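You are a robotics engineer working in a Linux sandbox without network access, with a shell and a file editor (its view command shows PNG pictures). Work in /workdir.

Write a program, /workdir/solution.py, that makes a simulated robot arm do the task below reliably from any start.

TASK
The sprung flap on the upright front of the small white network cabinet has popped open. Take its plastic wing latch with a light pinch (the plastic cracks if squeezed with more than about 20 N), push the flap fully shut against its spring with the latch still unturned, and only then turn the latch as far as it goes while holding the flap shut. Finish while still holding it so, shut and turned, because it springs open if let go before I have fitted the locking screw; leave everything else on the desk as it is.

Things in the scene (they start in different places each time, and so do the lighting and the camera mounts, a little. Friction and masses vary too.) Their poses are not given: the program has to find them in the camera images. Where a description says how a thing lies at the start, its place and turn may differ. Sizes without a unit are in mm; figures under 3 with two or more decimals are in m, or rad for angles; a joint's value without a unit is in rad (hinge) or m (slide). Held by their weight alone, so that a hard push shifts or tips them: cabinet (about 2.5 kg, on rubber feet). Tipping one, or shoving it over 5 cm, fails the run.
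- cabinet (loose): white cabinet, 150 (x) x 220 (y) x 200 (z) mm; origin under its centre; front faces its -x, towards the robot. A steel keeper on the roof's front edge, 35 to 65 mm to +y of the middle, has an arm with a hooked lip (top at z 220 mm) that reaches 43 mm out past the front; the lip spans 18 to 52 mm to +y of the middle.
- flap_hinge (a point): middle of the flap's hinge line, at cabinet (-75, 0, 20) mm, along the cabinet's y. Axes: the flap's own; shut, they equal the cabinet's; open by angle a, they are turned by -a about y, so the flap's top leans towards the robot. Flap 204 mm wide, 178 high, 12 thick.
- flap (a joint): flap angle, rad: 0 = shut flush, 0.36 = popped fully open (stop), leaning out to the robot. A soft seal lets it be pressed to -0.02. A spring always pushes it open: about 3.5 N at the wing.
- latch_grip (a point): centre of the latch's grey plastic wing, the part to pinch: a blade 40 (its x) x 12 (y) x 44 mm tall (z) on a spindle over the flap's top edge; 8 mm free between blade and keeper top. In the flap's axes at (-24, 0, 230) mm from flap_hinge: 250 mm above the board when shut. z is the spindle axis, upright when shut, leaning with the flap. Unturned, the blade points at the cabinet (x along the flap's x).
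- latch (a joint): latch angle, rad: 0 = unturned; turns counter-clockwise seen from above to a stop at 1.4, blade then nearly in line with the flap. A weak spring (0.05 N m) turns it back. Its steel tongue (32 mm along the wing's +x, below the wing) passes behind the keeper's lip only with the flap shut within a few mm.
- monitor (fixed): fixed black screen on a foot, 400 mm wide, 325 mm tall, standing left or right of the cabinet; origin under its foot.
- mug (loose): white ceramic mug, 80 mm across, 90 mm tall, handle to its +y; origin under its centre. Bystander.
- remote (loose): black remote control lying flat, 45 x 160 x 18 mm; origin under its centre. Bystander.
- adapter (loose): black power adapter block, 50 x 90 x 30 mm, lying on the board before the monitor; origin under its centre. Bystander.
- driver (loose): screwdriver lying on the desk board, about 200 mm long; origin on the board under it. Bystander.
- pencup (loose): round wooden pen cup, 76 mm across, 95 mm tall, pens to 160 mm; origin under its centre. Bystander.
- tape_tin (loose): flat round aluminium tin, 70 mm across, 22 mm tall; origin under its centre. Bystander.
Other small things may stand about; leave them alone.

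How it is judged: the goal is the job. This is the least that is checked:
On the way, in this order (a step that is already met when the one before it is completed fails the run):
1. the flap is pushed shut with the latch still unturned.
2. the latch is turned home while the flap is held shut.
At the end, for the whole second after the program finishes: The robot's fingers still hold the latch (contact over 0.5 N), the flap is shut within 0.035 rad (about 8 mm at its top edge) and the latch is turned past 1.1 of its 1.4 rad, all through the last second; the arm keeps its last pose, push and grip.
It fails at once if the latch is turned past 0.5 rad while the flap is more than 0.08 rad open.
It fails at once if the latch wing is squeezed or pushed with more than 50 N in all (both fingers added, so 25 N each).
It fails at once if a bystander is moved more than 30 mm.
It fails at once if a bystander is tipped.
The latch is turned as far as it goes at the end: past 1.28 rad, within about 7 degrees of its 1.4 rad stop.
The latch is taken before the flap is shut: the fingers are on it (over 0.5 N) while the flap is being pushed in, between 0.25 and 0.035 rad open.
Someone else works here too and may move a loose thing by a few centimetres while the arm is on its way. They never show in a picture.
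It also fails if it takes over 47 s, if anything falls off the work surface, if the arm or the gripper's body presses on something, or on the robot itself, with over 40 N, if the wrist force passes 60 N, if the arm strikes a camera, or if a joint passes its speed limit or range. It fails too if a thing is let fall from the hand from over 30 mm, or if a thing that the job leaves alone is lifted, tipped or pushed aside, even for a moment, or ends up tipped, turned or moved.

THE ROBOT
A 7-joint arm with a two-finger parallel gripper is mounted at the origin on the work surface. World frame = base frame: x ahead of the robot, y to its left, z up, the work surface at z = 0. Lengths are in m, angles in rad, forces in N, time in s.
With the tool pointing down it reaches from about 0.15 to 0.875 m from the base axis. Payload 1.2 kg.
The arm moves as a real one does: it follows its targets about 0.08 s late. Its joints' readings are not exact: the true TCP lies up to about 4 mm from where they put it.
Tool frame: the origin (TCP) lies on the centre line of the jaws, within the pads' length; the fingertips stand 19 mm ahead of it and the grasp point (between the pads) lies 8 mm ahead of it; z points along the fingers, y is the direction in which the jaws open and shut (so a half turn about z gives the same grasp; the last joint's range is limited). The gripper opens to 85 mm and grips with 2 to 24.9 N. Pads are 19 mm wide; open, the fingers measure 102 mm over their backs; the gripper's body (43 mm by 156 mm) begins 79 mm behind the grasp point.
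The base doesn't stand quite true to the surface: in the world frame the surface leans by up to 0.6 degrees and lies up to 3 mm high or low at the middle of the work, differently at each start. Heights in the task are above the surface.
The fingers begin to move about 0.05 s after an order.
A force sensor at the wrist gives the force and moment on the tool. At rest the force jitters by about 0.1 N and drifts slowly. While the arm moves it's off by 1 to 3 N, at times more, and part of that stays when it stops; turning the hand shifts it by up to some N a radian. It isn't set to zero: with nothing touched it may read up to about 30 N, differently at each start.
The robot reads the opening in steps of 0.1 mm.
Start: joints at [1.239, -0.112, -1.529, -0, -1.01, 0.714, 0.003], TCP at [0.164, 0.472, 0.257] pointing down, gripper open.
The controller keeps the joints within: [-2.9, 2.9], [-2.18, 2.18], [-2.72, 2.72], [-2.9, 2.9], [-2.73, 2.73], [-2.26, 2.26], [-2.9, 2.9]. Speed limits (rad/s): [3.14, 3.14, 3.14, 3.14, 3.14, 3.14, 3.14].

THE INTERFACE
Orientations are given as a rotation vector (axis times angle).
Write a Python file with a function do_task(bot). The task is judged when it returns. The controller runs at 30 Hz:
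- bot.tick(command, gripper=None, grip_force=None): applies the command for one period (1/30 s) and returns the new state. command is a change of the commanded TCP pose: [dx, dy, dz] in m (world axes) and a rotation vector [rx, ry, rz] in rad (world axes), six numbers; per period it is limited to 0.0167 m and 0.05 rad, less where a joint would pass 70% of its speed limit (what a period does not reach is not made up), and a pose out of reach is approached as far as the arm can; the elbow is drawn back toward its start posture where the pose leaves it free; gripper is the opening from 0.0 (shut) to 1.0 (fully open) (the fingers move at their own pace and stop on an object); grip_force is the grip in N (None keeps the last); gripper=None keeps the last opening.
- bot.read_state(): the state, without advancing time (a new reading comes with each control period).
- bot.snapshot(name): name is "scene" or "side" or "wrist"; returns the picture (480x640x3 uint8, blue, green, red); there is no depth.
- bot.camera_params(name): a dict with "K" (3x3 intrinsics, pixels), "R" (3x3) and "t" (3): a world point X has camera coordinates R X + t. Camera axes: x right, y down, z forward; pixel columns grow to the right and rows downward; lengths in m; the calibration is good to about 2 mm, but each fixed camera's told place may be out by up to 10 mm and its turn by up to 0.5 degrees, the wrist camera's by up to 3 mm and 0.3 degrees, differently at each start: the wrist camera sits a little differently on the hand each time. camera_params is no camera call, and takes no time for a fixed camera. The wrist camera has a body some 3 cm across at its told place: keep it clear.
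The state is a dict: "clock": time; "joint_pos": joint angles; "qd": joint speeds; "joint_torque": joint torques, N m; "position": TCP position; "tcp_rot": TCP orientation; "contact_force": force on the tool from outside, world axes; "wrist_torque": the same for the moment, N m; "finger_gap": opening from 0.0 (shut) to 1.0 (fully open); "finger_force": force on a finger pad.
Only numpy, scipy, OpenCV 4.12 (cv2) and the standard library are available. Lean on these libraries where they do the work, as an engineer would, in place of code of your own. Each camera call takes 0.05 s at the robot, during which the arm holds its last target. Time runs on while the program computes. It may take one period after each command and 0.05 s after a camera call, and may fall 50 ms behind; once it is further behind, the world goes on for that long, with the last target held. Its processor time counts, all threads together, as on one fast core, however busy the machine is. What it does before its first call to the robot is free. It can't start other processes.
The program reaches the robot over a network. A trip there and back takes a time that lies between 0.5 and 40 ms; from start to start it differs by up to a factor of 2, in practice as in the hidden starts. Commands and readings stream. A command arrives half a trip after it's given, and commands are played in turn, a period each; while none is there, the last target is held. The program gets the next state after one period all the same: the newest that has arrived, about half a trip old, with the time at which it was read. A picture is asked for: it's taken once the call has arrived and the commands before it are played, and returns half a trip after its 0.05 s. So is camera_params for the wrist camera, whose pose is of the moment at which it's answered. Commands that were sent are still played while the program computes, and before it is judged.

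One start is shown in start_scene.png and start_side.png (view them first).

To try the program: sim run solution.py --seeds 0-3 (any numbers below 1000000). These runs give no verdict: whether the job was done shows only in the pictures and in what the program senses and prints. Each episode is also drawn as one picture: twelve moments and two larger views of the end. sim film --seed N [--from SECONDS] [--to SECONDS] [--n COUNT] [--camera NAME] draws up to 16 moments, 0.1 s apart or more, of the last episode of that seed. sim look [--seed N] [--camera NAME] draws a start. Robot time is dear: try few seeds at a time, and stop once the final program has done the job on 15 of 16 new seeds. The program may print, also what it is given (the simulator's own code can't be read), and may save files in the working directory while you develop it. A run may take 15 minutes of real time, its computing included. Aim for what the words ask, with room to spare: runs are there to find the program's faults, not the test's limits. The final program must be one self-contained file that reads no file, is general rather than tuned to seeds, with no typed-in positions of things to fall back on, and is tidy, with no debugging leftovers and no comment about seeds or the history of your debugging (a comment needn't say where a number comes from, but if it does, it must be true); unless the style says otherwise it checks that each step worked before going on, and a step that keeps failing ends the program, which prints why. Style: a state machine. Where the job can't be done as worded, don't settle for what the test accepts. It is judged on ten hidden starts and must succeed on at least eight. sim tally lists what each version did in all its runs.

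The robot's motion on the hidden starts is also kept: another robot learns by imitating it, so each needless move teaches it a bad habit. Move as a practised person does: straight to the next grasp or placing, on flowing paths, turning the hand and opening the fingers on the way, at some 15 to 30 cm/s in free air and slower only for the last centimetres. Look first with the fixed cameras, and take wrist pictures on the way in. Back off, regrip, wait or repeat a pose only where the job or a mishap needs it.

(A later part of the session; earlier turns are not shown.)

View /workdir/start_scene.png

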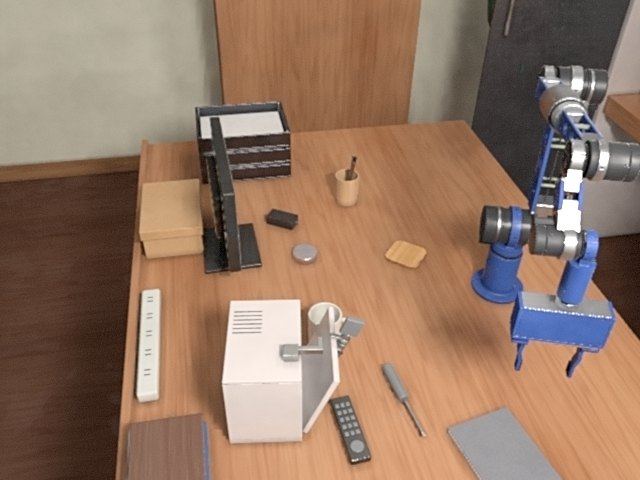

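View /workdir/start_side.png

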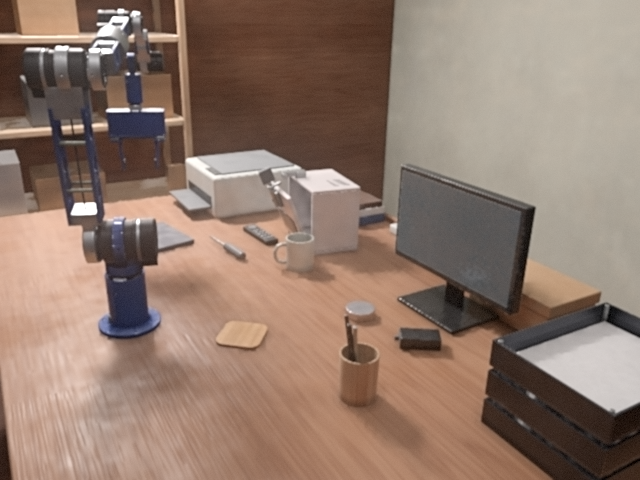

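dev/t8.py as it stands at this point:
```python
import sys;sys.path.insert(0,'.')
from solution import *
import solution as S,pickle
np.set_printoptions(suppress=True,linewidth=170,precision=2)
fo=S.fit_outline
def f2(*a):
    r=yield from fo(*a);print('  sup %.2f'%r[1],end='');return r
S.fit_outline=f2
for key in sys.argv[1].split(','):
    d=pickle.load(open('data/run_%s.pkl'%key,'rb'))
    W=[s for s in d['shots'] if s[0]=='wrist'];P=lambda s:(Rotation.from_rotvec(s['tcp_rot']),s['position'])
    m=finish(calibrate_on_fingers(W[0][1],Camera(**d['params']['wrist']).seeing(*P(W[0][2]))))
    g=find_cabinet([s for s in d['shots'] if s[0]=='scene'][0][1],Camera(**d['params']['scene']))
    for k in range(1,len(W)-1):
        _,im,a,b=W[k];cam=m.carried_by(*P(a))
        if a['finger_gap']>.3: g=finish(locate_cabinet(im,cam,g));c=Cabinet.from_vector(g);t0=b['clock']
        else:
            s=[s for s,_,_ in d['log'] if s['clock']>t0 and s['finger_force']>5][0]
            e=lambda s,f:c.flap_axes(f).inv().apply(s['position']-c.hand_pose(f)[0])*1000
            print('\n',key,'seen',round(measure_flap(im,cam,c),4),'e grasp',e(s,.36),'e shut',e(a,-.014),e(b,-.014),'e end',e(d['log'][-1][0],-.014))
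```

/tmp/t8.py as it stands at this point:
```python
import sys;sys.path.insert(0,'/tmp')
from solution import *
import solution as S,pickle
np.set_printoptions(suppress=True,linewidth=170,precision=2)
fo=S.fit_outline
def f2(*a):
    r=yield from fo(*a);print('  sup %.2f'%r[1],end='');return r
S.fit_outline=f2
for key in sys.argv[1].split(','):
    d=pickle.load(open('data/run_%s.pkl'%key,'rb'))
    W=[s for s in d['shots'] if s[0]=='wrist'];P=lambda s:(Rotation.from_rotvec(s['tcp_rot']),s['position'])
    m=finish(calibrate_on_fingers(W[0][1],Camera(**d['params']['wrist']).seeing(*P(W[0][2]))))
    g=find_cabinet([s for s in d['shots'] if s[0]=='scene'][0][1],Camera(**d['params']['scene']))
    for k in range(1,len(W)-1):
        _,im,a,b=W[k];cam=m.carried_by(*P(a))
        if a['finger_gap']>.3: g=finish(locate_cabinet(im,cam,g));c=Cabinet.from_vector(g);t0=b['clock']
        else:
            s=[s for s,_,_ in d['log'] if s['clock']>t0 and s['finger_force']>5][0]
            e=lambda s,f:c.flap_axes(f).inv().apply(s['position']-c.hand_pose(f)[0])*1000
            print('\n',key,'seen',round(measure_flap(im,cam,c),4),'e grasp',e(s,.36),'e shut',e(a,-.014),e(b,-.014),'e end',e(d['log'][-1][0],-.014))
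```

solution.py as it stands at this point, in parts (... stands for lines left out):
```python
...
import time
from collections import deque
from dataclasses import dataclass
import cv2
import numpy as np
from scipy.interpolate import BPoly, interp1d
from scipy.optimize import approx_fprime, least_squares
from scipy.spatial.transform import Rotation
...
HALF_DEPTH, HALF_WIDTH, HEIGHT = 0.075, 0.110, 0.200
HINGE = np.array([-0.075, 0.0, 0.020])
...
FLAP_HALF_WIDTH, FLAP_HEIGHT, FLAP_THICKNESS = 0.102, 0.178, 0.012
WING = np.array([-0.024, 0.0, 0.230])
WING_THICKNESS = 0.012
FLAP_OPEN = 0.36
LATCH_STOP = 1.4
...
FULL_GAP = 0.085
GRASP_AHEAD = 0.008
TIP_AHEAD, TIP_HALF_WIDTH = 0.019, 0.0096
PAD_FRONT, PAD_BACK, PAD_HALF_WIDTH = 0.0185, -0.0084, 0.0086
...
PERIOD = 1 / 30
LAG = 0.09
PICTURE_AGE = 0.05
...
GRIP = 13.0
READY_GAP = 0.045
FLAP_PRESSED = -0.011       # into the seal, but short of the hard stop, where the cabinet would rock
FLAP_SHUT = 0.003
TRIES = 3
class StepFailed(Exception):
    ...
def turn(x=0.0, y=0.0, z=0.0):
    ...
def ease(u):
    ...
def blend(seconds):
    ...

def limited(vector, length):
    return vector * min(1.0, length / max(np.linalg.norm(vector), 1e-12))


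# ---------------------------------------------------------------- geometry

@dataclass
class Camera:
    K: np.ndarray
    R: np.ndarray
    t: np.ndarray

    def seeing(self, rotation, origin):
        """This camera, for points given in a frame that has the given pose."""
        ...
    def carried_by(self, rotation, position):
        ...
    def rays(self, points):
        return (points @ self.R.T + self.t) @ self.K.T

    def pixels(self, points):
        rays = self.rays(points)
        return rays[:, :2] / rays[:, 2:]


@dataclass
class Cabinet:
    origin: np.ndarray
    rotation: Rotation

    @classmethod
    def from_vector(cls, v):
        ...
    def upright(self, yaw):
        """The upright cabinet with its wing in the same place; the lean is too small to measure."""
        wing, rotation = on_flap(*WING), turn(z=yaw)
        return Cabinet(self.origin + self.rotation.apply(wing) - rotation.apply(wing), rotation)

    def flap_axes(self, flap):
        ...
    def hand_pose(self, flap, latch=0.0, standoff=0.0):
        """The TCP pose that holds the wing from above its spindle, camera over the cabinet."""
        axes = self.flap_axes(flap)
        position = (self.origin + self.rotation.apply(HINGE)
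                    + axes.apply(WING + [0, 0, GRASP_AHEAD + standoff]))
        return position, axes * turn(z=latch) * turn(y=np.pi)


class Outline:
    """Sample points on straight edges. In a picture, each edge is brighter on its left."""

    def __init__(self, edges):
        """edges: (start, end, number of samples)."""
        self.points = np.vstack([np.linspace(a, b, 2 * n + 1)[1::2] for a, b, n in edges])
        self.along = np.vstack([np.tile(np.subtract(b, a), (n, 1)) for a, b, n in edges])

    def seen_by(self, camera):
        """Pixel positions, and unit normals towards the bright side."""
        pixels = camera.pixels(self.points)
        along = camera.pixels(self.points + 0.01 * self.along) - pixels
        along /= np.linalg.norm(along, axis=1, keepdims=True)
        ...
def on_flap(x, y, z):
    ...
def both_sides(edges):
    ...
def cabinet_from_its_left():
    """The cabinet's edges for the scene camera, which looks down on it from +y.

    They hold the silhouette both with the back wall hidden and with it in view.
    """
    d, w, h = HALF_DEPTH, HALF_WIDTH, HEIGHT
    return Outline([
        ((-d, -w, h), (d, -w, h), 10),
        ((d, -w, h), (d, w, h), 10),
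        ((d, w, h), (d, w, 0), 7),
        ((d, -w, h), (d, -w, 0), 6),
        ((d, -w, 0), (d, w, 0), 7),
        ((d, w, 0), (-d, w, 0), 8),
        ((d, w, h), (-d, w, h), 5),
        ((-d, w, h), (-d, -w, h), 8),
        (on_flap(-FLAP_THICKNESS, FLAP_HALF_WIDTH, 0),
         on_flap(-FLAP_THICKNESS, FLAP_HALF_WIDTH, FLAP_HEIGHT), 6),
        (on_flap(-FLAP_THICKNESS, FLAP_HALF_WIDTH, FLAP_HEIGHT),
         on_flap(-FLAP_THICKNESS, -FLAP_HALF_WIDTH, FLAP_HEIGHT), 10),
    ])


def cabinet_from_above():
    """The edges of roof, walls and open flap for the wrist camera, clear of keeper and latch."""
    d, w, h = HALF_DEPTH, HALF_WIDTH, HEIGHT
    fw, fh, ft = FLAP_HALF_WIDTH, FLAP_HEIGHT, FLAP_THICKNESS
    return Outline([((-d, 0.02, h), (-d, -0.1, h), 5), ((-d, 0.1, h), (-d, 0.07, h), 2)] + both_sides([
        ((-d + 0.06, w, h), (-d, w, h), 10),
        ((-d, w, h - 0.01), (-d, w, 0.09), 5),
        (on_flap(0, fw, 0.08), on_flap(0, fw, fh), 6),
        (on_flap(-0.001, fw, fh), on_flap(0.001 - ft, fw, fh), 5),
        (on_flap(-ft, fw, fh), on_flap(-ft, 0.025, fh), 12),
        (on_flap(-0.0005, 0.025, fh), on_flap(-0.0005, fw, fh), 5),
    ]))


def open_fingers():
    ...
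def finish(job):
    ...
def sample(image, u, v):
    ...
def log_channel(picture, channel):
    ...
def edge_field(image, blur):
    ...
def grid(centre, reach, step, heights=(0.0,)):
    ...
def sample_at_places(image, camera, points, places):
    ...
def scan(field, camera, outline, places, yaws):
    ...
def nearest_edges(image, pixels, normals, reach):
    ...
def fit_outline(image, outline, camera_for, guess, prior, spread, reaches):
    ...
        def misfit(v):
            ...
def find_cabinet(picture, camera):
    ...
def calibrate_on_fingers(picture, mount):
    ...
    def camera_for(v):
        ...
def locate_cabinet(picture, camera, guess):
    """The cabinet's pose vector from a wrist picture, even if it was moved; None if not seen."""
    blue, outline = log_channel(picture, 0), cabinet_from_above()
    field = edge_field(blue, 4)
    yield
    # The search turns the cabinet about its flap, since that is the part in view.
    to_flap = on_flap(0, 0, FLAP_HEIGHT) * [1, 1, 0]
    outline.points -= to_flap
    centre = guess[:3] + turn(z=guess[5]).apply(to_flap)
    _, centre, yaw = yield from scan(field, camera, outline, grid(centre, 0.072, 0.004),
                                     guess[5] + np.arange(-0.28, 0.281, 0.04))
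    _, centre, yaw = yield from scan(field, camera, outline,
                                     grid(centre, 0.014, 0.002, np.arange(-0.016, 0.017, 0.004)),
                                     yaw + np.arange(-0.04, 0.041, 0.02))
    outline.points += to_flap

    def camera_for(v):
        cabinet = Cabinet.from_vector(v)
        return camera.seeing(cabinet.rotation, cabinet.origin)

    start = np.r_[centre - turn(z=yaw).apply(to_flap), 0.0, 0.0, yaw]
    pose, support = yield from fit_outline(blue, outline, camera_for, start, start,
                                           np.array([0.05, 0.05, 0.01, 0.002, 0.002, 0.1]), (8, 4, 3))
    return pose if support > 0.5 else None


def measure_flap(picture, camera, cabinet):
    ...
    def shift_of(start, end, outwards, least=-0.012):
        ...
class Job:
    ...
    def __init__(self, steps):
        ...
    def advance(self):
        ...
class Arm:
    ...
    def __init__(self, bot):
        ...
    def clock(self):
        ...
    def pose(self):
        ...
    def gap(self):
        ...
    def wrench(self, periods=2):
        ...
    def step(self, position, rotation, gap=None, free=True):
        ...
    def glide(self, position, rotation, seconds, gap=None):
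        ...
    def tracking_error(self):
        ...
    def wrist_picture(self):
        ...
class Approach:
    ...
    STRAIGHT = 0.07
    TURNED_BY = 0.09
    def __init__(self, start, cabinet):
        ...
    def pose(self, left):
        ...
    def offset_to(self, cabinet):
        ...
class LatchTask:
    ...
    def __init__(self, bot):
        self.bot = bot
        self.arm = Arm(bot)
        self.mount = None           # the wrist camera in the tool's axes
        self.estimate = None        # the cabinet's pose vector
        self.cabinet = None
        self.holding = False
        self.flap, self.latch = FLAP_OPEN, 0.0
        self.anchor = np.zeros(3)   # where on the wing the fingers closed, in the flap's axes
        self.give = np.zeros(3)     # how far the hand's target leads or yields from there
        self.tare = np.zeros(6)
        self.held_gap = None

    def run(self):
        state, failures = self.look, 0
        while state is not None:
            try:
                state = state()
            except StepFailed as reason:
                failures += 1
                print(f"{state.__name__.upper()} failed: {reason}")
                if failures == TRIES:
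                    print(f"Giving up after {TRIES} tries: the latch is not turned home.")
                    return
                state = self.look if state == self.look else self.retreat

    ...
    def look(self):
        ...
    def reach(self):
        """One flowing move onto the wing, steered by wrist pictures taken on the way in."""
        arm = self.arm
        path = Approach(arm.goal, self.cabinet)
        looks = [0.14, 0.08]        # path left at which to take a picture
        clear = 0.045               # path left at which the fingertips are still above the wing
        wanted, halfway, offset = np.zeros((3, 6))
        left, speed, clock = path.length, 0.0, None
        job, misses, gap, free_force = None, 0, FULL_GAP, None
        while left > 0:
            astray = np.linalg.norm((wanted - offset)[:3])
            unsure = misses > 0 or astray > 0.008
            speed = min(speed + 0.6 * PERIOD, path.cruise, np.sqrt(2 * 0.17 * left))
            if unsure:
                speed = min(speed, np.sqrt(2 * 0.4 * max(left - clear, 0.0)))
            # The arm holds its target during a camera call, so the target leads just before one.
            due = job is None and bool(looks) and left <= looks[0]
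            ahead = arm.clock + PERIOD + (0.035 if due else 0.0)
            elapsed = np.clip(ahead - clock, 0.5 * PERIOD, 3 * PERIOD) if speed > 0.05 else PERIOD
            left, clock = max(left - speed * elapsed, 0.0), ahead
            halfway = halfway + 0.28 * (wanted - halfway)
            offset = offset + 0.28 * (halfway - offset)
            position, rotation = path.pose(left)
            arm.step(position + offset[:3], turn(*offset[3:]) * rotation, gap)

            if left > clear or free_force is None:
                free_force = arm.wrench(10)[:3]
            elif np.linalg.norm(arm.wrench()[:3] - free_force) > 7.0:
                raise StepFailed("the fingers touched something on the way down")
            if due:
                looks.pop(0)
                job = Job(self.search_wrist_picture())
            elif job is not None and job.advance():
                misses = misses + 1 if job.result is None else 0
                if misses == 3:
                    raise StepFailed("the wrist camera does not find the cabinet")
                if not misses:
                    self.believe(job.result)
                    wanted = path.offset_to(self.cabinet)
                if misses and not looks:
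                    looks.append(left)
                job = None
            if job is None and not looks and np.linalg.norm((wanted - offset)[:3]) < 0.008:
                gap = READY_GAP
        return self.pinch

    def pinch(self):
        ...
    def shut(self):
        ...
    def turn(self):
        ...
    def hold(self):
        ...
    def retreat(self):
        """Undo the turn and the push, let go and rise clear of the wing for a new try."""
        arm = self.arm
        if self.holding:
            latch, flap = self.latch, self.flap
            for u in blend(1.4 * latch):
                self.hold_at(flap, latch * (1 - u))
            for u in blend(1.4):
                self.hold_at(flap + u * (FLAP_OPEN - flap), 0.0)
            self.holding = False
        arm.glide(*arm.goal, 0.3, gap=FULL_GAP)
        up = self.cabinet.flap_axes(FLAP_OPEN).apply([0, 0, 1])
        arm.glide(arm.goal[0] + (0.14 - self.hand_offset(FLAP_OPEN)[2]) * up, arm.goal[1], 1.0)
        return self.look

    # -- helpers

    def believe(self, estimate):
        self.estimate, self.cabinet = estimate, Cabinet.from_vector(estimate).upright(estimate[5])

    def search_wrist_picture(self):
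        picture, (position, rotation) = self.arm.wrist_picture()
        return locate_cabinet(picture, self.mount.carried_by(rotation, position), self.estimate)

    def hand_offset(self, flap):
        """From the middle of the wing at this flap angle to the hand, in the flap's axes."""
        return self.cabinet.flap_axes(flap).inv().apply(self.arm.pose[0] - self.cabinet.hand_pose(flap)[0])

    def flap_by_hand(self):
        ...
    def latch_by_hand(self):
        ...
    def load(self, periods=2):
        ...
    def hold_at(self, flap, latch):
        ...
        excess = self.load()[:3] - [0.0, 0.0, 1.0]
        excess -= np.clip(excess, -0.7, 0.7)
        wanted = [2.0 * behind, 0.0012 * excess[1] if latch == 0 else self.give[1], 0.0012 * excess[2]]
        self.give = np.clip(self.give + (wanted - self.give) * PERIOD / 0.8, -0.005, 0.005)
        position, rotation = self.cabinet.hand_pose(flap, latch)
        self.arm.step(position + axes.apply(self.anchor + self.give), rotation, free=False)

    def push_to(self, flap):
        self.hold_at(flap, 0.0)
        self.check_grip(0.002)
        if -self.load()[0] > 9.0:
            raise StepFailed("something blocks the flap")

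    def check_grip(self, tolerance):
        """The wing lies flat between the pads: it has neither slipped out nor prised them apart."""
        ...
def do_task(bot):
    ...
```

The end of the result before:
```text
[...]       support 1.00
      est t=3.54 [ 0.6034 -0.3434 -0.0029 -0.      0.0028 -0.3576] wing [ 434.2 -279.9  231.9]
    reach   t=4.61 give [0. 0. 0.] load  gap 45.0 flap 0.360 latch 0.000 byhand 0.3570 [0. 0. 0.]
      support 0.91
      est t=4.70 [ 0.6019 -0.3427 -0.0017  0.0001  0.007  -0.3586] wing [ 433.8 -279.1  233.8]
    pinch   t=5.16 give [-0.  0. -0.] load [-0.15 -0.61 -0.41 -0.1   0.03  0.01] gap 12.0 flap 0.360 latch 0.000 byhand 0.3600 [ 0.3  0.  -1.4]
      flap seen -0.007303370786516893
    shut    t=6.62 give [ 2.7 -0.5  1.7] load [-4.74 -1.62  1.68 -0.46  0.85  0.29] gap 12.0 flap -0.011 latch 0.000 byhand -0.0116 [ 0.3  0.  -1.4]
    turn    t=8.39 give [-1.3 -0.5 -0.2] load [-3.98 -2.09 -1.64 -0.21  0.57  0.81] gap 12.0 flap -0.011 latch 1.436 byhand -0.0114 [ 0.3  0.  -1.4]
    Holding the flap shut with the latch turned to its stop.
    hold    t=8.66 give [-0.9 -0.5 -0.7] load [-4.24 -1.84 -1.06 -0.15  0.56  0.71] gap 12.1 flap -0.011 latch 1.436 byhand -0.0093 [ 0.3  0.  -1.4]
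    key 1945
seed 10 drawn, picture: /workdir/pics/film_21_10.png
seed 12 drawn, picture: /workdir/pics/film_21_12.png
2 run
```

```bash
cd /workdir; python3 - <<'E'
s=open('solution.py').read()
s=s.replace('''print(f"Giving up after {TRIES} tries: the latch is not turned home.")''','''print(f"Giving up after {TRIES} failures: the job is not done.")''')
s=s.replace("the lean is too small to measure.","its slight lean is poorly measured.")
s=s.replace('''        if self.holding:
            latch, flap''','''        if self.holding and arm.gap > WING_THICKNESS / 2:
            latch, flap''').replace('''            self.holding = False
        arm.glide''','''        self.holding = False
        arm.glide''')
s=s.replace('''    def __init__(self, edges):
        """edges: (start, end, number of samples)."""
        self.points = np.vstack([np.linspace(a, b, 2 * n + 1)[1::2] for a, b, n in edges])
        self.along = np.vstack([np.tile(np.subtract(b, a), (n, 1)) for a, b, n in edges])
''','''    points: np.ndarray
    along: np.ndarray

    @classmethod
    def of(cls, edges):
        """From edges given as (start, end, number of samples)."""
        return cls(np.vstack([np.linspace(a, b, 2 * n + 1)[1::2] for a, b, n in edges]),
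                   np.vstack([np.tile(np.subtract(b, a), (n, 1)) for a, b, n in edges]))
''').replace("class Outline:","@dataclass\nclass Outline:").replace("return Outline(","return Outline.of(")
s=s.replace('''    return Outline.of([((-d, 0.02, h), (-d, -0.1, h), 5), ((-d, 0.1, h), (-d, 0.07, h), 2)] + both_sides([''','''    roof_front = [((-d, 0.02, h), (-d, -0.1, h), 5), ((-d, 0.1, h), (-d, 0.07, h), 2)]
    return Outline.of(roof_front + both_sides([''')
s=s.replace("    outline.points -= to_flap\n","    centred = Outline(outline.points - to_flap, outline.along)\n").replace("    outline.points += to_flap\n","")
s=s.replace("yield from scan(field, camera, outline,","yield from scan(field, camera, centred,")
s=s.replace('''    def push_to(self, flap):
''','''    def push_to(self, flap):
        """One period of the push, watching the grip and the force."""
''')
s=s.replace('''    def believe(self, estimate):
''','''    def believe(self, estimate):
        """Take this pose vector as the cabinet's place from now on."""
''').replace('''    def search_wrist_picture(self):
''','''    def search_wrist_picture(self):
        """Take a wrist picture now; returns the search for the cabinet in it, yet to be run."""
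''')
s=s.replace('''        wanted, halfway, offset = np.zeros((3, 6))
''','''        wanted, halfway, offset = np.zeros((3, 6))      # the path's correction, smoothed in two stages
''')
open('solution.py','w').write(s)
E
cat solution.py; awk 'length>115' solution.py; python3 dev/t8.py 7593,1945 | grep seen
```

```text
"""Shut the cabinet's sprung flap by its wing latch, turn the latch home and hold it there.

A state machine: LOOK -> REACH -> PINCH -> SHUT -> TURN -> HOLD. Each state checks its own
result; a failed check leads to RETREAT and a new try, or ends the program with the reason.
Lengths are in m, angles in rad, forces in N.
"""
import time
from collections import deque
from dataclasses import dataclass

import cv2
import numpy as np
from scipy.interpolate import BPoly, interp1d
from scipy.optimize import approx_fprime, least_squares
from scipy.spatial.transform import Rotation

cv2.setNumThreads(1)

# The cabinet, in its own axes.
HALF_DEPTH, HALF_WIDTH, HEIGHT = 0.075, 0.110, 0.200
HINGE = np.array([-0.075, 0.0, 0.020])
# The flap and its latch, in the flap's axes.
FLAP_HALF_WIDTH, FLAP_HEIGHT, FLAP_THICKNESS = 0.102, 0.178, 0.012
WING = np.array([-0.024, 0.0, 0.230])
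WING_THICKNESS = 0.012
FLAP_OPEN = 0.36
LATCH_STOP = 1.4
# The hand, in the tool's axes.
FULL_GAP = 0.085
GRASP_AHEAD = 0.008
TIP_AHEAD, TIP_HALF_WIDTH = 0.019, 0.0096
PAD_FRONT, PAD_BACK, PAD_HALF_WIDTH = 0.0185, -0.0084, 0.0086
# Timing, s.
PERIOD = 1 / 30
LAG = 0.09
PICTURE_AGE = 0.05
# How the job is done.
GRIP = 13.0
READY_GAP = 0.045
FLAP_PRESSED = -0.011       # into the seal, but short of the hard stop, where the cabinet would rock
FLAP_SHUT = 0.003
TRIES = 3


class StepFailed(Exception):
    """A step did not give the result that the next one needs."""


def turn(x=0.0, y=0.0, z=0.0):
    return Rotation.from_rotvec([x, y, z])


def ease(u):
    """Minimum-jerk blend from 0 to 1."""
    u = np.clip(u, 0.0, 1.0)
    return u ** 3 * (10 - 15 * u + 6 * u * u)


def blend(seconds):
    """The values of such a blend, one for each control period."""
    periods = max(1, round(seconds / PERIOD))
    return ease(np.arange(1, periods + 1) / periods)


def limited(vector, length):
    return vector * min(1.0, length / max(np.linalg.norm(vector), 1e-12))


# ---------------------------------------------------------------- geometry

@dataclass
class Camera:
    K: np.ndarray
    R: np.ndarray
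    t: np.ndarray

    def seeing(self, rotation, origin):
        """This camera, for points given in a frame that has the given pose."""
        return Camera(self.K, self.R @ rotation.as_matrix(), self.R @ origin + self.t)

    def carried_by(self, rotation, position):
        """This hand-frame camera in the world, with the hand at the given pose."""
        return self.seeing(rotation.inv(), -rotation.inv().apply(position))

    def rays(self, points):
        return (points @ self.R.T + self.t) @ self.K.T

    def pixels(self, points):
        rays = self.rays(points)
        return rays[:, :2] / rays[:, 2:]


@dataclass
class Cabinet:
    origin: np.ndarray
    rotation: Rotation

    @classmethod
    def from_vector(cls, v):
        """From x, y, z, the lean about the world's x and y, and the yaw."""
        return cls(np.array(v[:3]), turn(v[3], v[4]) * turn(z=v[5]))

    def upright(self, yaw):
        """The upright cabinet with its wing in the same place; its slight lean is poorly measured."""
        wing, rotation = on_flap(*WING), turn(z=yaw)
        return Cabinet(self.origin + self.rotation.apply(wing) - rotation.apply(wing), rotation)

    def flap_axes(self, flap):
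        return self.rotation * turn(y=-flap)

    def hand_pose(self, flap, latch=0.0, standoff=0.0):
        """The TCP pose that holds the wing from above its spindle, camera over the cabinet."""
        axes = self.flap_axes(flap)
        position = (self.origin + self.rotation.apply(HINGE)
                    + axes.apply(WING + [0, 0, GRASP_AHEAD + standoff]))
        return position, axes * turn(z=latch) * turn(y=np.pi)


@dataclass
class Outline:
    """Sample points on straight edges. In a picture, each edge is brighter on its left."""

    points: np.ndarray
    along: np.ndarray

    @classmethod
    def of(cls, edges):
        """From edges given as (start, end, number of samples)."""
        return cls(np.vstack([np.linspace(a, b, 2 * n + 1)[1::2] for a, b, n in edges]),
                   np.vstack([np.tile(np.subtract(b, a), (n, 1)) for a, b, n in edges]))

    def seen_by(self, camera):
        """Pixel positions, and unit normals towards the bright side."""
        pixels = camera.pixels(self.points)
        along = camera.pixels(self.points + 0.01 * self.along) - pixels
        along /= np.linalg.norm(along, axis=1, keepdims=True)
        return pixels, np.c_[along[:, 1], -along[:, 0]]


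def on_flap(x, y, z):
    """A point of the open flap in the cabinet's axes."""
    return HINGE + turn(y=-FLAP_OPEN).apply([x, y, z])


def both_sides(edges):
    """The edges and their mirror images in y."""
    flip = np.array([1, -1, 1])
    return edges + [(flip * b, flip * a, n) for a, b, n in edges]


def cabinet_from_its_left():
    """The cabinet's edges for the scene camera, which looks down on it from +y.

    They hold the silhouette both with the back wall hidden and with it in view.
    """
    d, w, h = HALF_DEPTH, HALF_WIDTH, HEIGHT
    return Outline.of([
        ((-d, -w, h), (d, -w, h), 10),
        ((d, -w, h), (d, w, h), 10),
        ((d, w, h), (d, w, 0), 7),
        ((d, -w, h), (d, -w, 0), 6),
        ((d, -w, 0), (d, w, 0), 7),
        ((d, w, 0), (-d, w, 0), 8),
        ((d, w, h), (-d, w, h), 5),
        ((-d, w, h), (-d, -w, h), 8),
        (on_flap(-FLAP_THICKNESS, FLAP_HALF_WIDTH, 0),
         on_flap(-FLAP_THICKNESS, FLAP_HALF_WIDTH, FLAP_HEIGHT), 6),
        (on_flap(-FLAP_THICKNESS, FLAP_HALF_WIDTH, FLAP_HEIGHT),
         on_flap(-FLAP_THICKNESS, -FLAP_HALF_WIDTH, FLAP_HEIGHT), 10),
    ])


def cabinet_from_above():
    """The edges of roof, walls and open flap for the wrist camera, clear of keeper and latch."""
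    d, w, h = HALF_DEPTH, HALF_WIDTH, HEIGHT
    fw, fh, ft = FLAP_HALF_WIDTH, FLAP_HEIGHT, FLAP_THICKNESS
    roof_front = [((-d, 0.02, h), (-d, -0.1, h), 5), ((-d, 0.1, h), (-d, 0.07, h), 2)]
    return Outline.of(roof_front + both_sides([
        ((-d + 0.06, w, h), (-d, w, h), 10),
        ((-d, w, h - 0.01), (-d, w, 0.09), 5),
        (on_flap(0, fw, 0.08), on_flap(0, fw, fh), 6),
        (on_flap(-0.001, fw, fh), on_flap(0.001 - ft, fw, fh), 5),
        (on_flap(-ft, fw, fh), on_flap(-ft, 0.025, fh), 12),
        (on_flap(-0.0005, 0.025, fh), on_flap(-0.0005, fw, fh), 5),
    ]))


def open_fingers():
    """The dark pads and fingertips against the desk, for the wrist camera."""
    y, w = FULL_GAP / 2, PAD_HALF_WIDTH
    return Outline.of(both_sides([
        ((-TIP_HALF_WIDTH, y + 0.0075, TIP_AHEAD), (-TIP_HALF_WIDTH, y + 0.0045, TIP_AHEAD), 5),
        ((-w, y + 0.0022, PAD_FRONT), (-w, y + 0.0008, PAD_FRONT), 3),
        ((-w, y, PAD_FRONT), (w, y, PAD_FRONT), 12),
        ((w, y, PAD_FRONT), (w, y, PAD_BACK), 8),
        ((w, y + 0.0008, PAD_BACK), (w, y + 0.0027, PAD_BACK), 4),
    ]))


# ---------------------------------------------------------------- vision
# The searches are generators that pause every few milliseconds, so that they can run
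# between the control periods of a moving arm.

def finish(job):
    """Run such a generator to its end and return its result."""
    try:
        while True:
            next(job)
    except StopIteration as done:
        return done.value


def sample(image, u, v):
    return cv2.remap(image, u.astype(np.float32), v.astype(np.float32), cv2.INTER_LINEAR)


def log_channel(picture, channel):
    """Log brightness, in which an edge is as strong in shade as in light."""
    return np.log(picture[:, :, channel].astype(np.float32) + 20)


def edge_field(image, blur):
    """The gradient, with every clear edge scaled to a length near 1."""
    smooth = cv2.GaussianBlur(image, (0, 0), blur)
    gx, gy = (cv2.Sobel(smooth, cv2.CV_32F, *order, scale=blur / 8) for order in ((1, 0), (0, 1)))
    length = cv2.magnitude(gx, gy) + 0.04
    return cv2.merge([gx / length, gy / length])


def grid(centre, reach, step, heights=(0.0,)):
    """Points of a square grid about the centre, at each of the heights above it."""
    steps = np.arange(-reach, reach + step / 2, step)
    return np.stack(np.meshgrid(steps, steps, heights), -1).reshape(-1, 3) + centre


def sample_at_places(image, camera, points, places):
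    """The image at the points, once for each place that they are shifted to."""
    rays = camera.rays(places).astype(np.float32)
    offsets = (points @ camera.R.T @ camera.K.T).astype(np.float32)
    depth = rays[:, 2:] + offsets[:, 2]
    return sample(image, (rays[:, :1] + offsets[:, 0]) / depth, (rays[:, 1:2] + offsets[:, 1]) / depth)


def scan(field, camera, outline, places, yaws):
    """The place and yaw at which the outline agrees best with the edge field, and its score."""
    best = (-np.inf, None, None)
    for yaw in yaws:
        rotation = turn(z=yaw)
        _, normals = outline.seen_by(camera.seeing(rotation, places.mean(axis=0)))
        found = sample_at_places(field, camera, rotation.apply(outline.points), places)
        normals = normals.astype(np.float32)
        agreement = found[..., 0] * normals[:, 0] + found[..., 1] * normals[:, 1]
        scores = np.mean(np.maximum(agreement, 0) ** 2, axis=1)
        if scores.max() > best[0]:
            best = (scores.max(), places[scores.argmax()], yaw)
        yield
    return best


def nearest_edges(image, pixels, normals, reach):
    """The strongest rise in brightness along each normal, and whether it is a real edge."""
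    steps = np.arange(-reach - 1, reach + 1.01, 0.25)
    u, v = (pixels[:, k, None] + normals[:, k, None] * steps for k in (0, 1))
    profile = sample(image, u, v)
    rise = profile[:, 8:] - profile[:, :-8]
    rows, columns = image.shape
    in_view = ((u >= 0) & (u < columns - 1) & (v >= 0) & (v < rows - 1)).all(axis=1)
    edges = pixels + normals * steps[4:-4][rise.argmax(axis=1), None]
    return edges, in_view & (rise.max(axis=1) > 0.025)


def fit_outline(image, outline, camera_for, guess, prior, spread, reaches):
    """Fit the parameters of camera_for to the image's edges, held loosely to a prior.

    Returns them and the share of the outline in view that then lies on an edge.
    """
    image = cv2.GaussianBlur(image, (0, 0), 0.8)
    for reach in reaches:
        pixels, normals = outline.seen_by(camera_for(guess))
        edges, real = nearest_edges(image, pixels, normals, reach)

        def misfit(v):
            off = np.sum((camera_for(v).pixels(outline.points) - edges) * normals, axis=1)
            return np.r_[off[real], (v - prior) / spread]

        residual, slope = misfit(guess), approx_fprime(guess, misfit, 1e-6) * spread
        fit = least_squares(lambda step: residual + slope @ step, np.zeros(len(guess)),
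                            jac=lambda step: slope, loss="soft_l1", f_scale=0.8, ftol=1e-5, max_nfev=60)
        guess = guess + fit.x * spread
        yield
    in_view = np.all((pixels > 0) & (pixels < image.shape[::-1]), axis=1)
    return guess, np.sum(np.abs(fit.fun[:real.sum()]) < 2.0) / max(in_view.sum(), 0.7 * len(real))


def find_cabinet(picture, camera):
    """Search the whole desk for the cabinet in the scene camera's picture: a pose vector."""
    colour = cv2.cvtColor(cv2.GaussianBlur(picture, (0, 0), 1), cv2.COLOR_BGR2HSV)
    white = (cv2.inRange(colour, (0, 0, 110), (180, 72, 255)) > 0).astype(np.float32)

    places = grid([0.6, 0.0, 0.0], 0.6, 0.012)
    places = places[np.abs(places[:, 0] - 0.6) < 0.35]
    roof = grid([0.0, 0.0, HEIGHT], 0.045, 0.03)
    places = places[sample_at_places(white, camera, roof, places).mean(axis=1) > 0.7]
    if not len(places):
        raise StepFailed("no white roof in the scene picture")

    blue, outline = log_channel(picture, 0), cabinet_from_its_left()
    _, place, yaw = finish(scan(edge_field(blue, 3), camera, outline, places, np.arange(-0.75, 0.76, 0.075)))
    score, place, yaw = finish(scan(edge_field(blue, 1.5), camera, outline, grid(place, 0.018, 0.003),
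                                    yaw + np.arange(-0.12, 0.121, 0.02)))
    if score < 0.2:
        raise StepFailed(f"nothing in the scene picture has the cabinet's outline (score {score:.2f})")
    return np.r_[place, 0.0, 0.0, yaw]


def calibrate_on_fingers(picture, mount):
    """Correct the wrist camera's told mount so that it puts the open fingers where they show."""
    red, outline = log_channel(picture, 2), open_fingers()
    _, shift, _ = yield from scan(edge_field(red, 2), mount, outline, grid(np.zeros(3), 0.008, 0.0005), [0.0])

    def camera_for(v):
        return mount.seeing(turn(z=v[3]), v[:3])

    v, support = yield from fit_outline(red, outline, camera_for, np.r_[shift, 0.0], np.zeros(4),
                                        np.array([0.004, 0.004, 0.002, 0.002]), (5, 3))
    return camera_for(v) if support > 0.5 else None


def locate_cabinet(picture, camera, guess):
    """The cabinet's pose vector from a wrist picture, even if it was moved; None if not seen."""
    blue, outline = log_channel(picture, 0), cabinet_from_above()
    field = edge_field(blue, 4)
    yield
    # The search turns the cabinet about its flap, since that is the part in view.
    to_flap = on_flap(0, 0, FLAP_HEIGHT) * [1, 1, 0]
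    centred = Outline(outline.points - to_flap, outline.along)
    centre = guess[:3] + turn(z=guess[5]).apply(to_flap)
    _, centre, yaw = yield from scan(field, camera, centred, grid(centre, 0.072, 0.004),
                                     guess[5] + np.arange(-0.28, 0.281, 0.04))
    _, centre, yaw = yield from scan(field, camera, centred,
                                     grid(centre, 0.014, 0.002, np.arange(-0.016, 0.017, 0.004)),
                                     yaw + np.arange(-0.04, 0.041, 0.02))

    def camera_for(v):
        cabinet = Cabinet.from_vector(v)
        return camera.seeing(cabinet.rotation, cabinet.origin)

    start = np.r_[centre - turn(z=yaw).apply(to_flap), 0.0, 0.0, yaw]
    pose, support = yield from fit_outline(blue, outline, camera_for, start, start,
                                           np.array([0.05, 0.05, 0.01, 0.002, 0.002, 0.1]), (8, 4, 3))
    return pose if support > 0.5 else None


def measure_flap(picture, camera, cabinet):
    """The angle of the nearly shut flap, from how far its top edge stands out past the roof's.

    None if the edges do not show.
    """
    blue = picture[:, :, 0].astype(np.float32)
    camera = camera.seeing(cabinet.rotation, cabinet.origin)

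    def shift_of(start, end, outwards, least=-0.012):
        """How far out from where it was expected this white edge shows."""
        shifts = np.arange(least, 0.012, 0.0002)
        profiles = sample_at_places(blue, camera, np.linspace(start, end, 15), np.outer(shifts, outwards))
        drop = np.median(profiles[:-6] - profiles[6:], axis=1)
        return shifts[3 + drop.argmax()] if drop.max() > 12 else None

    front = -HALF_DEPTH
    side = shift_of((front + 0.025, HALF_WIDTH, HEIGHT), (front + 0.008, HALF_WIDTH, HEIGHT), (0, 1, 0))
< truncated lines 371-447 >
...spin)) * start_rotation, gap)

    def tracking_error(self):
        """From the hand's pose to the goal of LAG ago: a shift and a rotation vector."""
        position, rotation = self.pose
        times, positions, rotations = zip(*self.goals)
        errors = np.c_[np.array(positions) - position,
                       (Rotation.concatenate(rotations) * rotation.inv()).as_rotvec()]
        return np.array([np.interp(self.clock - LAG, times, error) for error in errors.T])

    def wrist_picture(self):
        """The picture and the hand's pose at that moment."""
        before, (position, rotation) = self.clock, self.pose
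        picture = self.bot.snapshot("wrist")
        self.state = self.bot.read_state()
        share = np.clip(1 - PICTURE_AGE / max(self.clock - before, 1e-3), 0.0, 1.0)
        spin = (self.pose[1] * rotation.inv()).as_rotvec()
        return picture, (position + share * (self.pose[0] - position), turn(*(share * spin)) * rotation)


class Approach:
    """A smooth path from the hand to the wing that ends straight down the spindle."""

    STRAIGHT = 0.07
    TURNED_BY = 0.09

    def __init__(self, start, cabinet):
        self.start_rotation = start[1]
        self.end, self.end_rotation = cabinet.hand_pose(FLAP_OPEN)
        up = cabinet.flap_axes(FLAP_OPEN).apply([0, 0, 1])
        gate = self.end + self.STRAIGHT * up
        span = np.linalg.norm(gate - start[0])
        above = gate + min(0.11, 0.5 * span) * up
        early = start[0] + 0.4 * (above - start[0])
        early[2] = above[2]
        curve = BPoly(np.array([start[0], early, above, gate])[:, None], [0, 1])
        points = np.vstack([curve(np.linspace(0, 1, 200)), self.end])
        along = np.r_[0, np.cumsum(np.linalg.norm(np.diff(points, axis=0), axis=1))]
        self.length = along[-1]
        self.position = interp1d(self.length - along, points, axis=0)
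        self.spin = (self.end_rotation * start[1].inv()).as_rotvec()
        self.turning = max(self.length - self.TURNED_BY, 0.3 * self.length)
        self.cruise = min(0.28, 0.85 * self.turning / max(np.linalg.norm(self.spin), 0.1))

    def pose(self, left):
        """The pose with this much of the path left."""
        u = min((self.length - left) / self.turning, 1.0)
        return self.position(left), turn(*(self.spin * u * u * (3 - 2 * u))) * self.start_rotation

    def offset_to(self, cabinet):
        """The shift and rotation vector that bring the path's end to this cabinet's wing."""
        position, rotation = cabinet.hand_pose(FLAP_OPEN)
        return np.r_[position - self.end, (rotation * self.end_rotation.inv()).as_rotvec()]


# ---------------------------------------------------------------- the state machine

class LatchTask:
    """Each state is a method that returns the next one, or raises StepFailed."""

    def __init__(self, bot):
        self.bot = bot
        self.arm = Arm(bot)
        self.mount = None           # the wrist camera in the tool's axes
        self.estimate = None        # the cabinet's pose vector
        self.cabinet = None
        self.holding = False
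        self.flap, self.latch = FLAP_OPEN, 0.0
        self.anchor = np.zeros(3)   # where on the wing the fingers closed, in the flap's axes
        self.give = np.zeros(3)     # how far the hand's target leads or yields from there
        self.tare = np.zeros(6)
        self.held_gap = None

    def run(self):
        state, failures = self.look, 0
        while state is not None:
            try:
                state = state()
            except StepFailed as reason:
                failures += 1
                print(f"{state.__name__.upper()} failed: {reason}")
                if failures == TRIES:
                    print(f"Giving up after {TRIES} failures: the job is not done.")
                    return
                state = self.look if state == self.look else self.retreat

    # -- states

    def look(self):
        """Find the cabinet with the scene camera, and the wrist camera's true mount."""
        if self.mount is None:
            told = Camera(**self.bot.camera_params("wrist"))
            picture, (position, rotation) = self.arm.wrist_picture()
            told = told.seeing(rotation, position)
            self.mount = finish(calibrate_on_fingers(picture, told))
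            if self.mount is None:
                print("The fingers do not show clearly: using the wrist camera's told mount.")
                self.mount = told
        self.believe(find_cabinet(self.bot.snapshot("scene"), Camera(**self.bot.camera_params("scene"))))
        return self.reach

    def reach(self):
        """One flowing move onto the wing, steered by wrist pictures taken on the way in."""
        arm = self.arm
        path = Approach(arm.goal, self.cabinet)
        looks = [0.14, 0.08]        # path left at which to take a picture
        clear = 0.045               # path left at which the fingertips are still above the wing
        wanted, halfway, offset = np.zeros((3, 6))      # the path's correction, smoothed in two stages
        left, speed, clock = path.length, 0.0, None
        job, misses, gap, free_force = None, 0, FULL_GAP, None
        while left > 0:
            astray = np.linalg.norm((wanted - offset)[:3])
            unsure = misses > 0 or astray > 0.008
            speed = min(speed + 0.6 * PERIOD, path.cruise, np.sqrt(2 * 0.17 * left))
            if unsure:
                speed = min(speed, np.sqrt(2 * 0.4 * max(left - clear, 0.0)))
            # The arm holds its target during a camera call, so the target leads just before one.
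            due = job is None and bool(looks) and left <= looks[0]
            ahead = arm.clock + PERIOD + (0.035 if due else 0.0)
            elapsed = np.clip(ahead - clock, 0.5 * PERIOD, 3 * PERIOD) if speed > 0.05 else PERIOD
            left, clock = max(left - speed * elapsed, 0.0), ahead
            halfway = halfway + 0.28 * (wanted - halfway)
            offset = offset + 0.28 * (halfway - offset)
            position, rotation = path.pose(left)
            arm.step(position + offset[:3], turn(*offset[3:]) * rotation, gap)

            if left > clear or free_force is None:
                free_force = arm.wrench(10)[:3]
            elif np.linalg.norm(arm.wrench()[:3] - free_force) > 7.0:
                raise StepFailed("the fingers touched something on the way down")
            if due:
                looks.pop(0)
                job = Job(self.search_wrist_picture())
            elif job is not None and job.advance():
                misses = misses + 1 if job.result is None else 0
                if misses == 3:
                    raise StepFailed("the wrist camera does not find the cabinet")
                if not misses:
                    self.believe(job.result)
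                    wanted = path.offset_to(self.cabinet)
                if misses and not looks:
                    looks.append(left)
                job = None
            if job is None and not looks and np.linalg.norm((wanted - offset)[:3]) < 0.008:
                gap = READY_GAP
        return self.pinch

    def pinch(self):
        """Check that the wing is between the fingers, centre on it and close them."""
        arm = self.arm
        arm.step(*arm.goal)
        estimate = finish(self.search_wrist_picture())
        if estimate is None:
            raise StepFailed("the cabinet does not show from the grasp pose")
        self.believe(estimate)
        self.flap, self.latch = FLAP_OPEN, 0.0
        error = self.hand_offset(FLAP_OPEN)
        if np.linalg.norm(error) > 0.014:
            raise StepFailed(f"the wing is {1000 * np.linalg.norm(error):.0f} mm from where the fingers are")
        # A pinch a little higher or lower on the wing is as good.
        height = np.clip(error[2], -0.005, 0.005)
        pose = self.cabinet.hand_pose(FLAP_OPEN, standoff=height)
        if np.linalg.norm(error - [0, 0, height]) > 0.003:
            arm.glide(*pose, 0.4)
        arm.glide(*pose, 0.2, gap=0.0)
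        self.tare = arm.wrench(4)
        for _ in range(round(1.0 / PERIOD)):
            arm.step(*pose, free=False)
            if arm.state["finger_force"] > 0.7 * GRIP:
                break
        self.anchor, self.give = np.array([self.hand_offset(FLAP_OPEN)[0], 0.0, height]), np.zeros(3)
        self.hold_at(FLAP_OPEN, 0.0)
        self.held_gap = WING_THICKNESS
        self.check_grip(0.002)
        self.holding, self.held_gap = True, arm.gap
        return self.shut

    def shut(self):
        """Swing the flap in about its hinge with the latch unturned, and see that it is shut."""
        target, seconds = FLAP_PRESSED, 1.4
        for _ in range(TRIES):
            start = self.flap
            for u in blend(seconds):
                self.push_to(start + u * (target - start))
            for _ in range(round(0.6 / PERIOD)):
                if self.flap_by_hand() < target + 0.009:
                    break
                self.push_to(target)
            picture, (position, rotation) = self.arm.wrist_picture()
            angle = measure_flap(picture, self.mount.carried_by(rotation, position), self.cabinet)
            if angle is None:
                print("The flap's edge does not show: judging it by the hand's position.")
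                angle = self.flap_by_hand()
            if angle < FLAP_SHUT:
                return self.turn
            target, seconds = self.flap_by_hand() - angle + FLAP_PRESSED, 0.4
        raise StepFailed(f"the flap stays {angle:.3f} rad open")

    def turn(self):
        """Turn about the spindle, slowing near the stop, until the stop is felt."""
        creep_from, rate = LATCH_STOP - 0.05, 0.0
        angles, moments = deque(maxlen=16), deque(maxlen=16)
        while self.latch < LATCH_STOP + 0.1:
            rate = min(rate + 4.0 * PERIOD, 1.3, np.sqrt(0.2 ** 2 + 2 * 2.5 * max(creep_from - self.latch, 0.0)))
            self.hold_at(self.flap, self.latch + rate * PERIOD)
            self.check_grip(0.0015)
            # The moment reading drifts as the hand turns: the stop shows as a drop below its trend.
            angle = self.latch_by_hand()
            if angle < creep_from:
                angles.append(angle)
                moments.append(self.load(1)[5])
            elif np.polyval(np.polyfit(angles, moments, 1), angle) - self.load()[5] > 0.08:
                return self.hold
        raise StepFailed("the latch's stop was not felt")

    def hold(self):
        """Come to rest and check the result; the arm then keeps its pose, push and grip."""
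        for _ in range(8):
            self.hold_at(self.flap, self.latch)
        self.check_grip(0.0015)
        if self.latch_by_hand() < LATCH_STOP - 0.05:
            raise StepFailed(f"the latch stopped at {self.latch_by_hand():.2f} rad")
        if self.flap_by_hand() > self.flap + 0.025:
            raise StepFailed("the flap has pushed the hand back")
        print("Holding the flap shut with the latch turned to its stop.")
        return None

    def retreat(self):
        """Undo the turn and the push, let go and rise clear of the wing for a new try."""
        arm = self.arm
        if self.holding and arm.gap > WING_THICKNESS / 2:
            latch, flap = self.latch, self.flap
            for u in blend(1.4 * latch):
                self.hold_at(flap, latch * (1 - u))
            for u in blend(1.4):
                self.hold_at(flap + u * (FLAP_OPEN - flap), 0.0)
        self.holding = False
        arm.glide(*arm.goal, 0.3, gap=FULL_GAP)
        up = self.cabinet.flap_axes(FLAP_OPEN).apply([0, 0, 1])
        arm.glide(arm.goal[0] + (0.14 - self.hand_offset(FLAP_OPEN)[2]) * up, arm.goal[1], 1.0)
        return self.look

    # -- helpers

    def believe(self, estimate):
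        """Take this pose vector as the cabinet's place from now on."""
        self.estimate, self.cabinet = estimate, Cabinet.from_vector(estimate).upright(estimate[5])

    def search_wrist_picture(self):
        """Take a wrist picture now; returns the search for the cabinet in it, yet to be run."""
        picture, (position, rotation) = self.arm.wrist_picture()
        return locate_cabinet(picture, self.mount.carried_by(rotation, position), self.estimate)

    def hand_offset(self, flap):
        """From the middle of the wing at this flap angle to the hand, in the flap's axes."""
        return self.cabinet.flap_axes(flap).inv().apply(self.arm.pose[0] - self.cabinet.hand_pose(flap)[0])

    def flap_by_hand(self):
        """The flap's angle as the hand's position tells it."""
        return self.flap - (self.hand_offset(self.flap)[0] - self.anchor[0]) / (WING[2] + GRASP_AHEAD)

    def latch_by_hand(self):
        """The latch's angle as the hand's turn about the spindle tells it."""
        return -(self.cabinet.hand_pose(self.flap)[1].inv() * self.arm.pose[1]).as_rotvec()[2]

    def load(self, periods=2):
        """Force and moment from the wing on the hand, in the flap's axes."""
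        wrench = (self.arm.wrench(periods) - self.tare).reshape(2, 3)
        return self.cabinet.flap_axes(self.flap).inv().apply(wrench).ravel()

    def hold_at(self, flap, latch):
        """One period with the wing in hand: firm along the push, yielding across it.

        The hand leans lightly down on the wing, which keeps the cabinet on its feet. It yields
        sideways only while unturned, because turning the hand shifts the level force readings.
        """
        self.flap, self.latch = flap, latch
        axes = self.cabinet.flap_axes(flap)
        behind = axes.inv().apply(self.arm.tracking_error()[:3])[0] - self.give[0]
        excess = self.load()[:3] - [0.0, 0.0, 1.0]
        excess -= np.clip(excess, -0.7, 0.7)
        wanted = [2.0 * behind, 0.0012 * excess[1] if latch == 0 else self.give[1], 0.0012 * excess[2]]
        self.give = np.clip(self.give + (wanted - self.give) * PERIOD / 0.8, -0.005, 0.005)
        position, rotation = self.cabinet.hand_pose(flap, latch)
        self.arm.step(position + axes.apply(self.anchor + self.give), rotation, free=False)

    def push_to(self, flap):
        """One period of the push, watching the grip and the force."""
        self.hold_at(flap, 0.0)
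        self.check_grip(0.002)
        if -self.load()[0] > 9.0:
            raise StepFailed("something blocks the flap")

    def check_grip(self, tolerance):
        """The wing lies flat between the pads: it has neither slipped out nor prised them apart."""
        if self.arm.state["finger_force"] < 0.4 * GRIP or abs(self.arm.gap - self.held_gap) > tolerance:
            raise StepFailed(f"the wing is not flat between the pads (opening {1000 * self.arm.gap:.1f} mm)")


def do_task(bot):
    LatchTask(bot).run()
 7593 seen -0.0073 e grasp [-0.32 -0.03 -2.38] e shut [-1.6  -0.72 -2.51] [-1.16 -0.7  -2.43] e end [-1.33 -0.11 -2.38]
 1945 seen -0.0084 e grasp [ 0.29 -0.34 -1.48] e shut [-0.93 -0.88 -1.4 ] [-0.4  -0.9  -1.32] e end [-0.96  0.79 -1.17]
```

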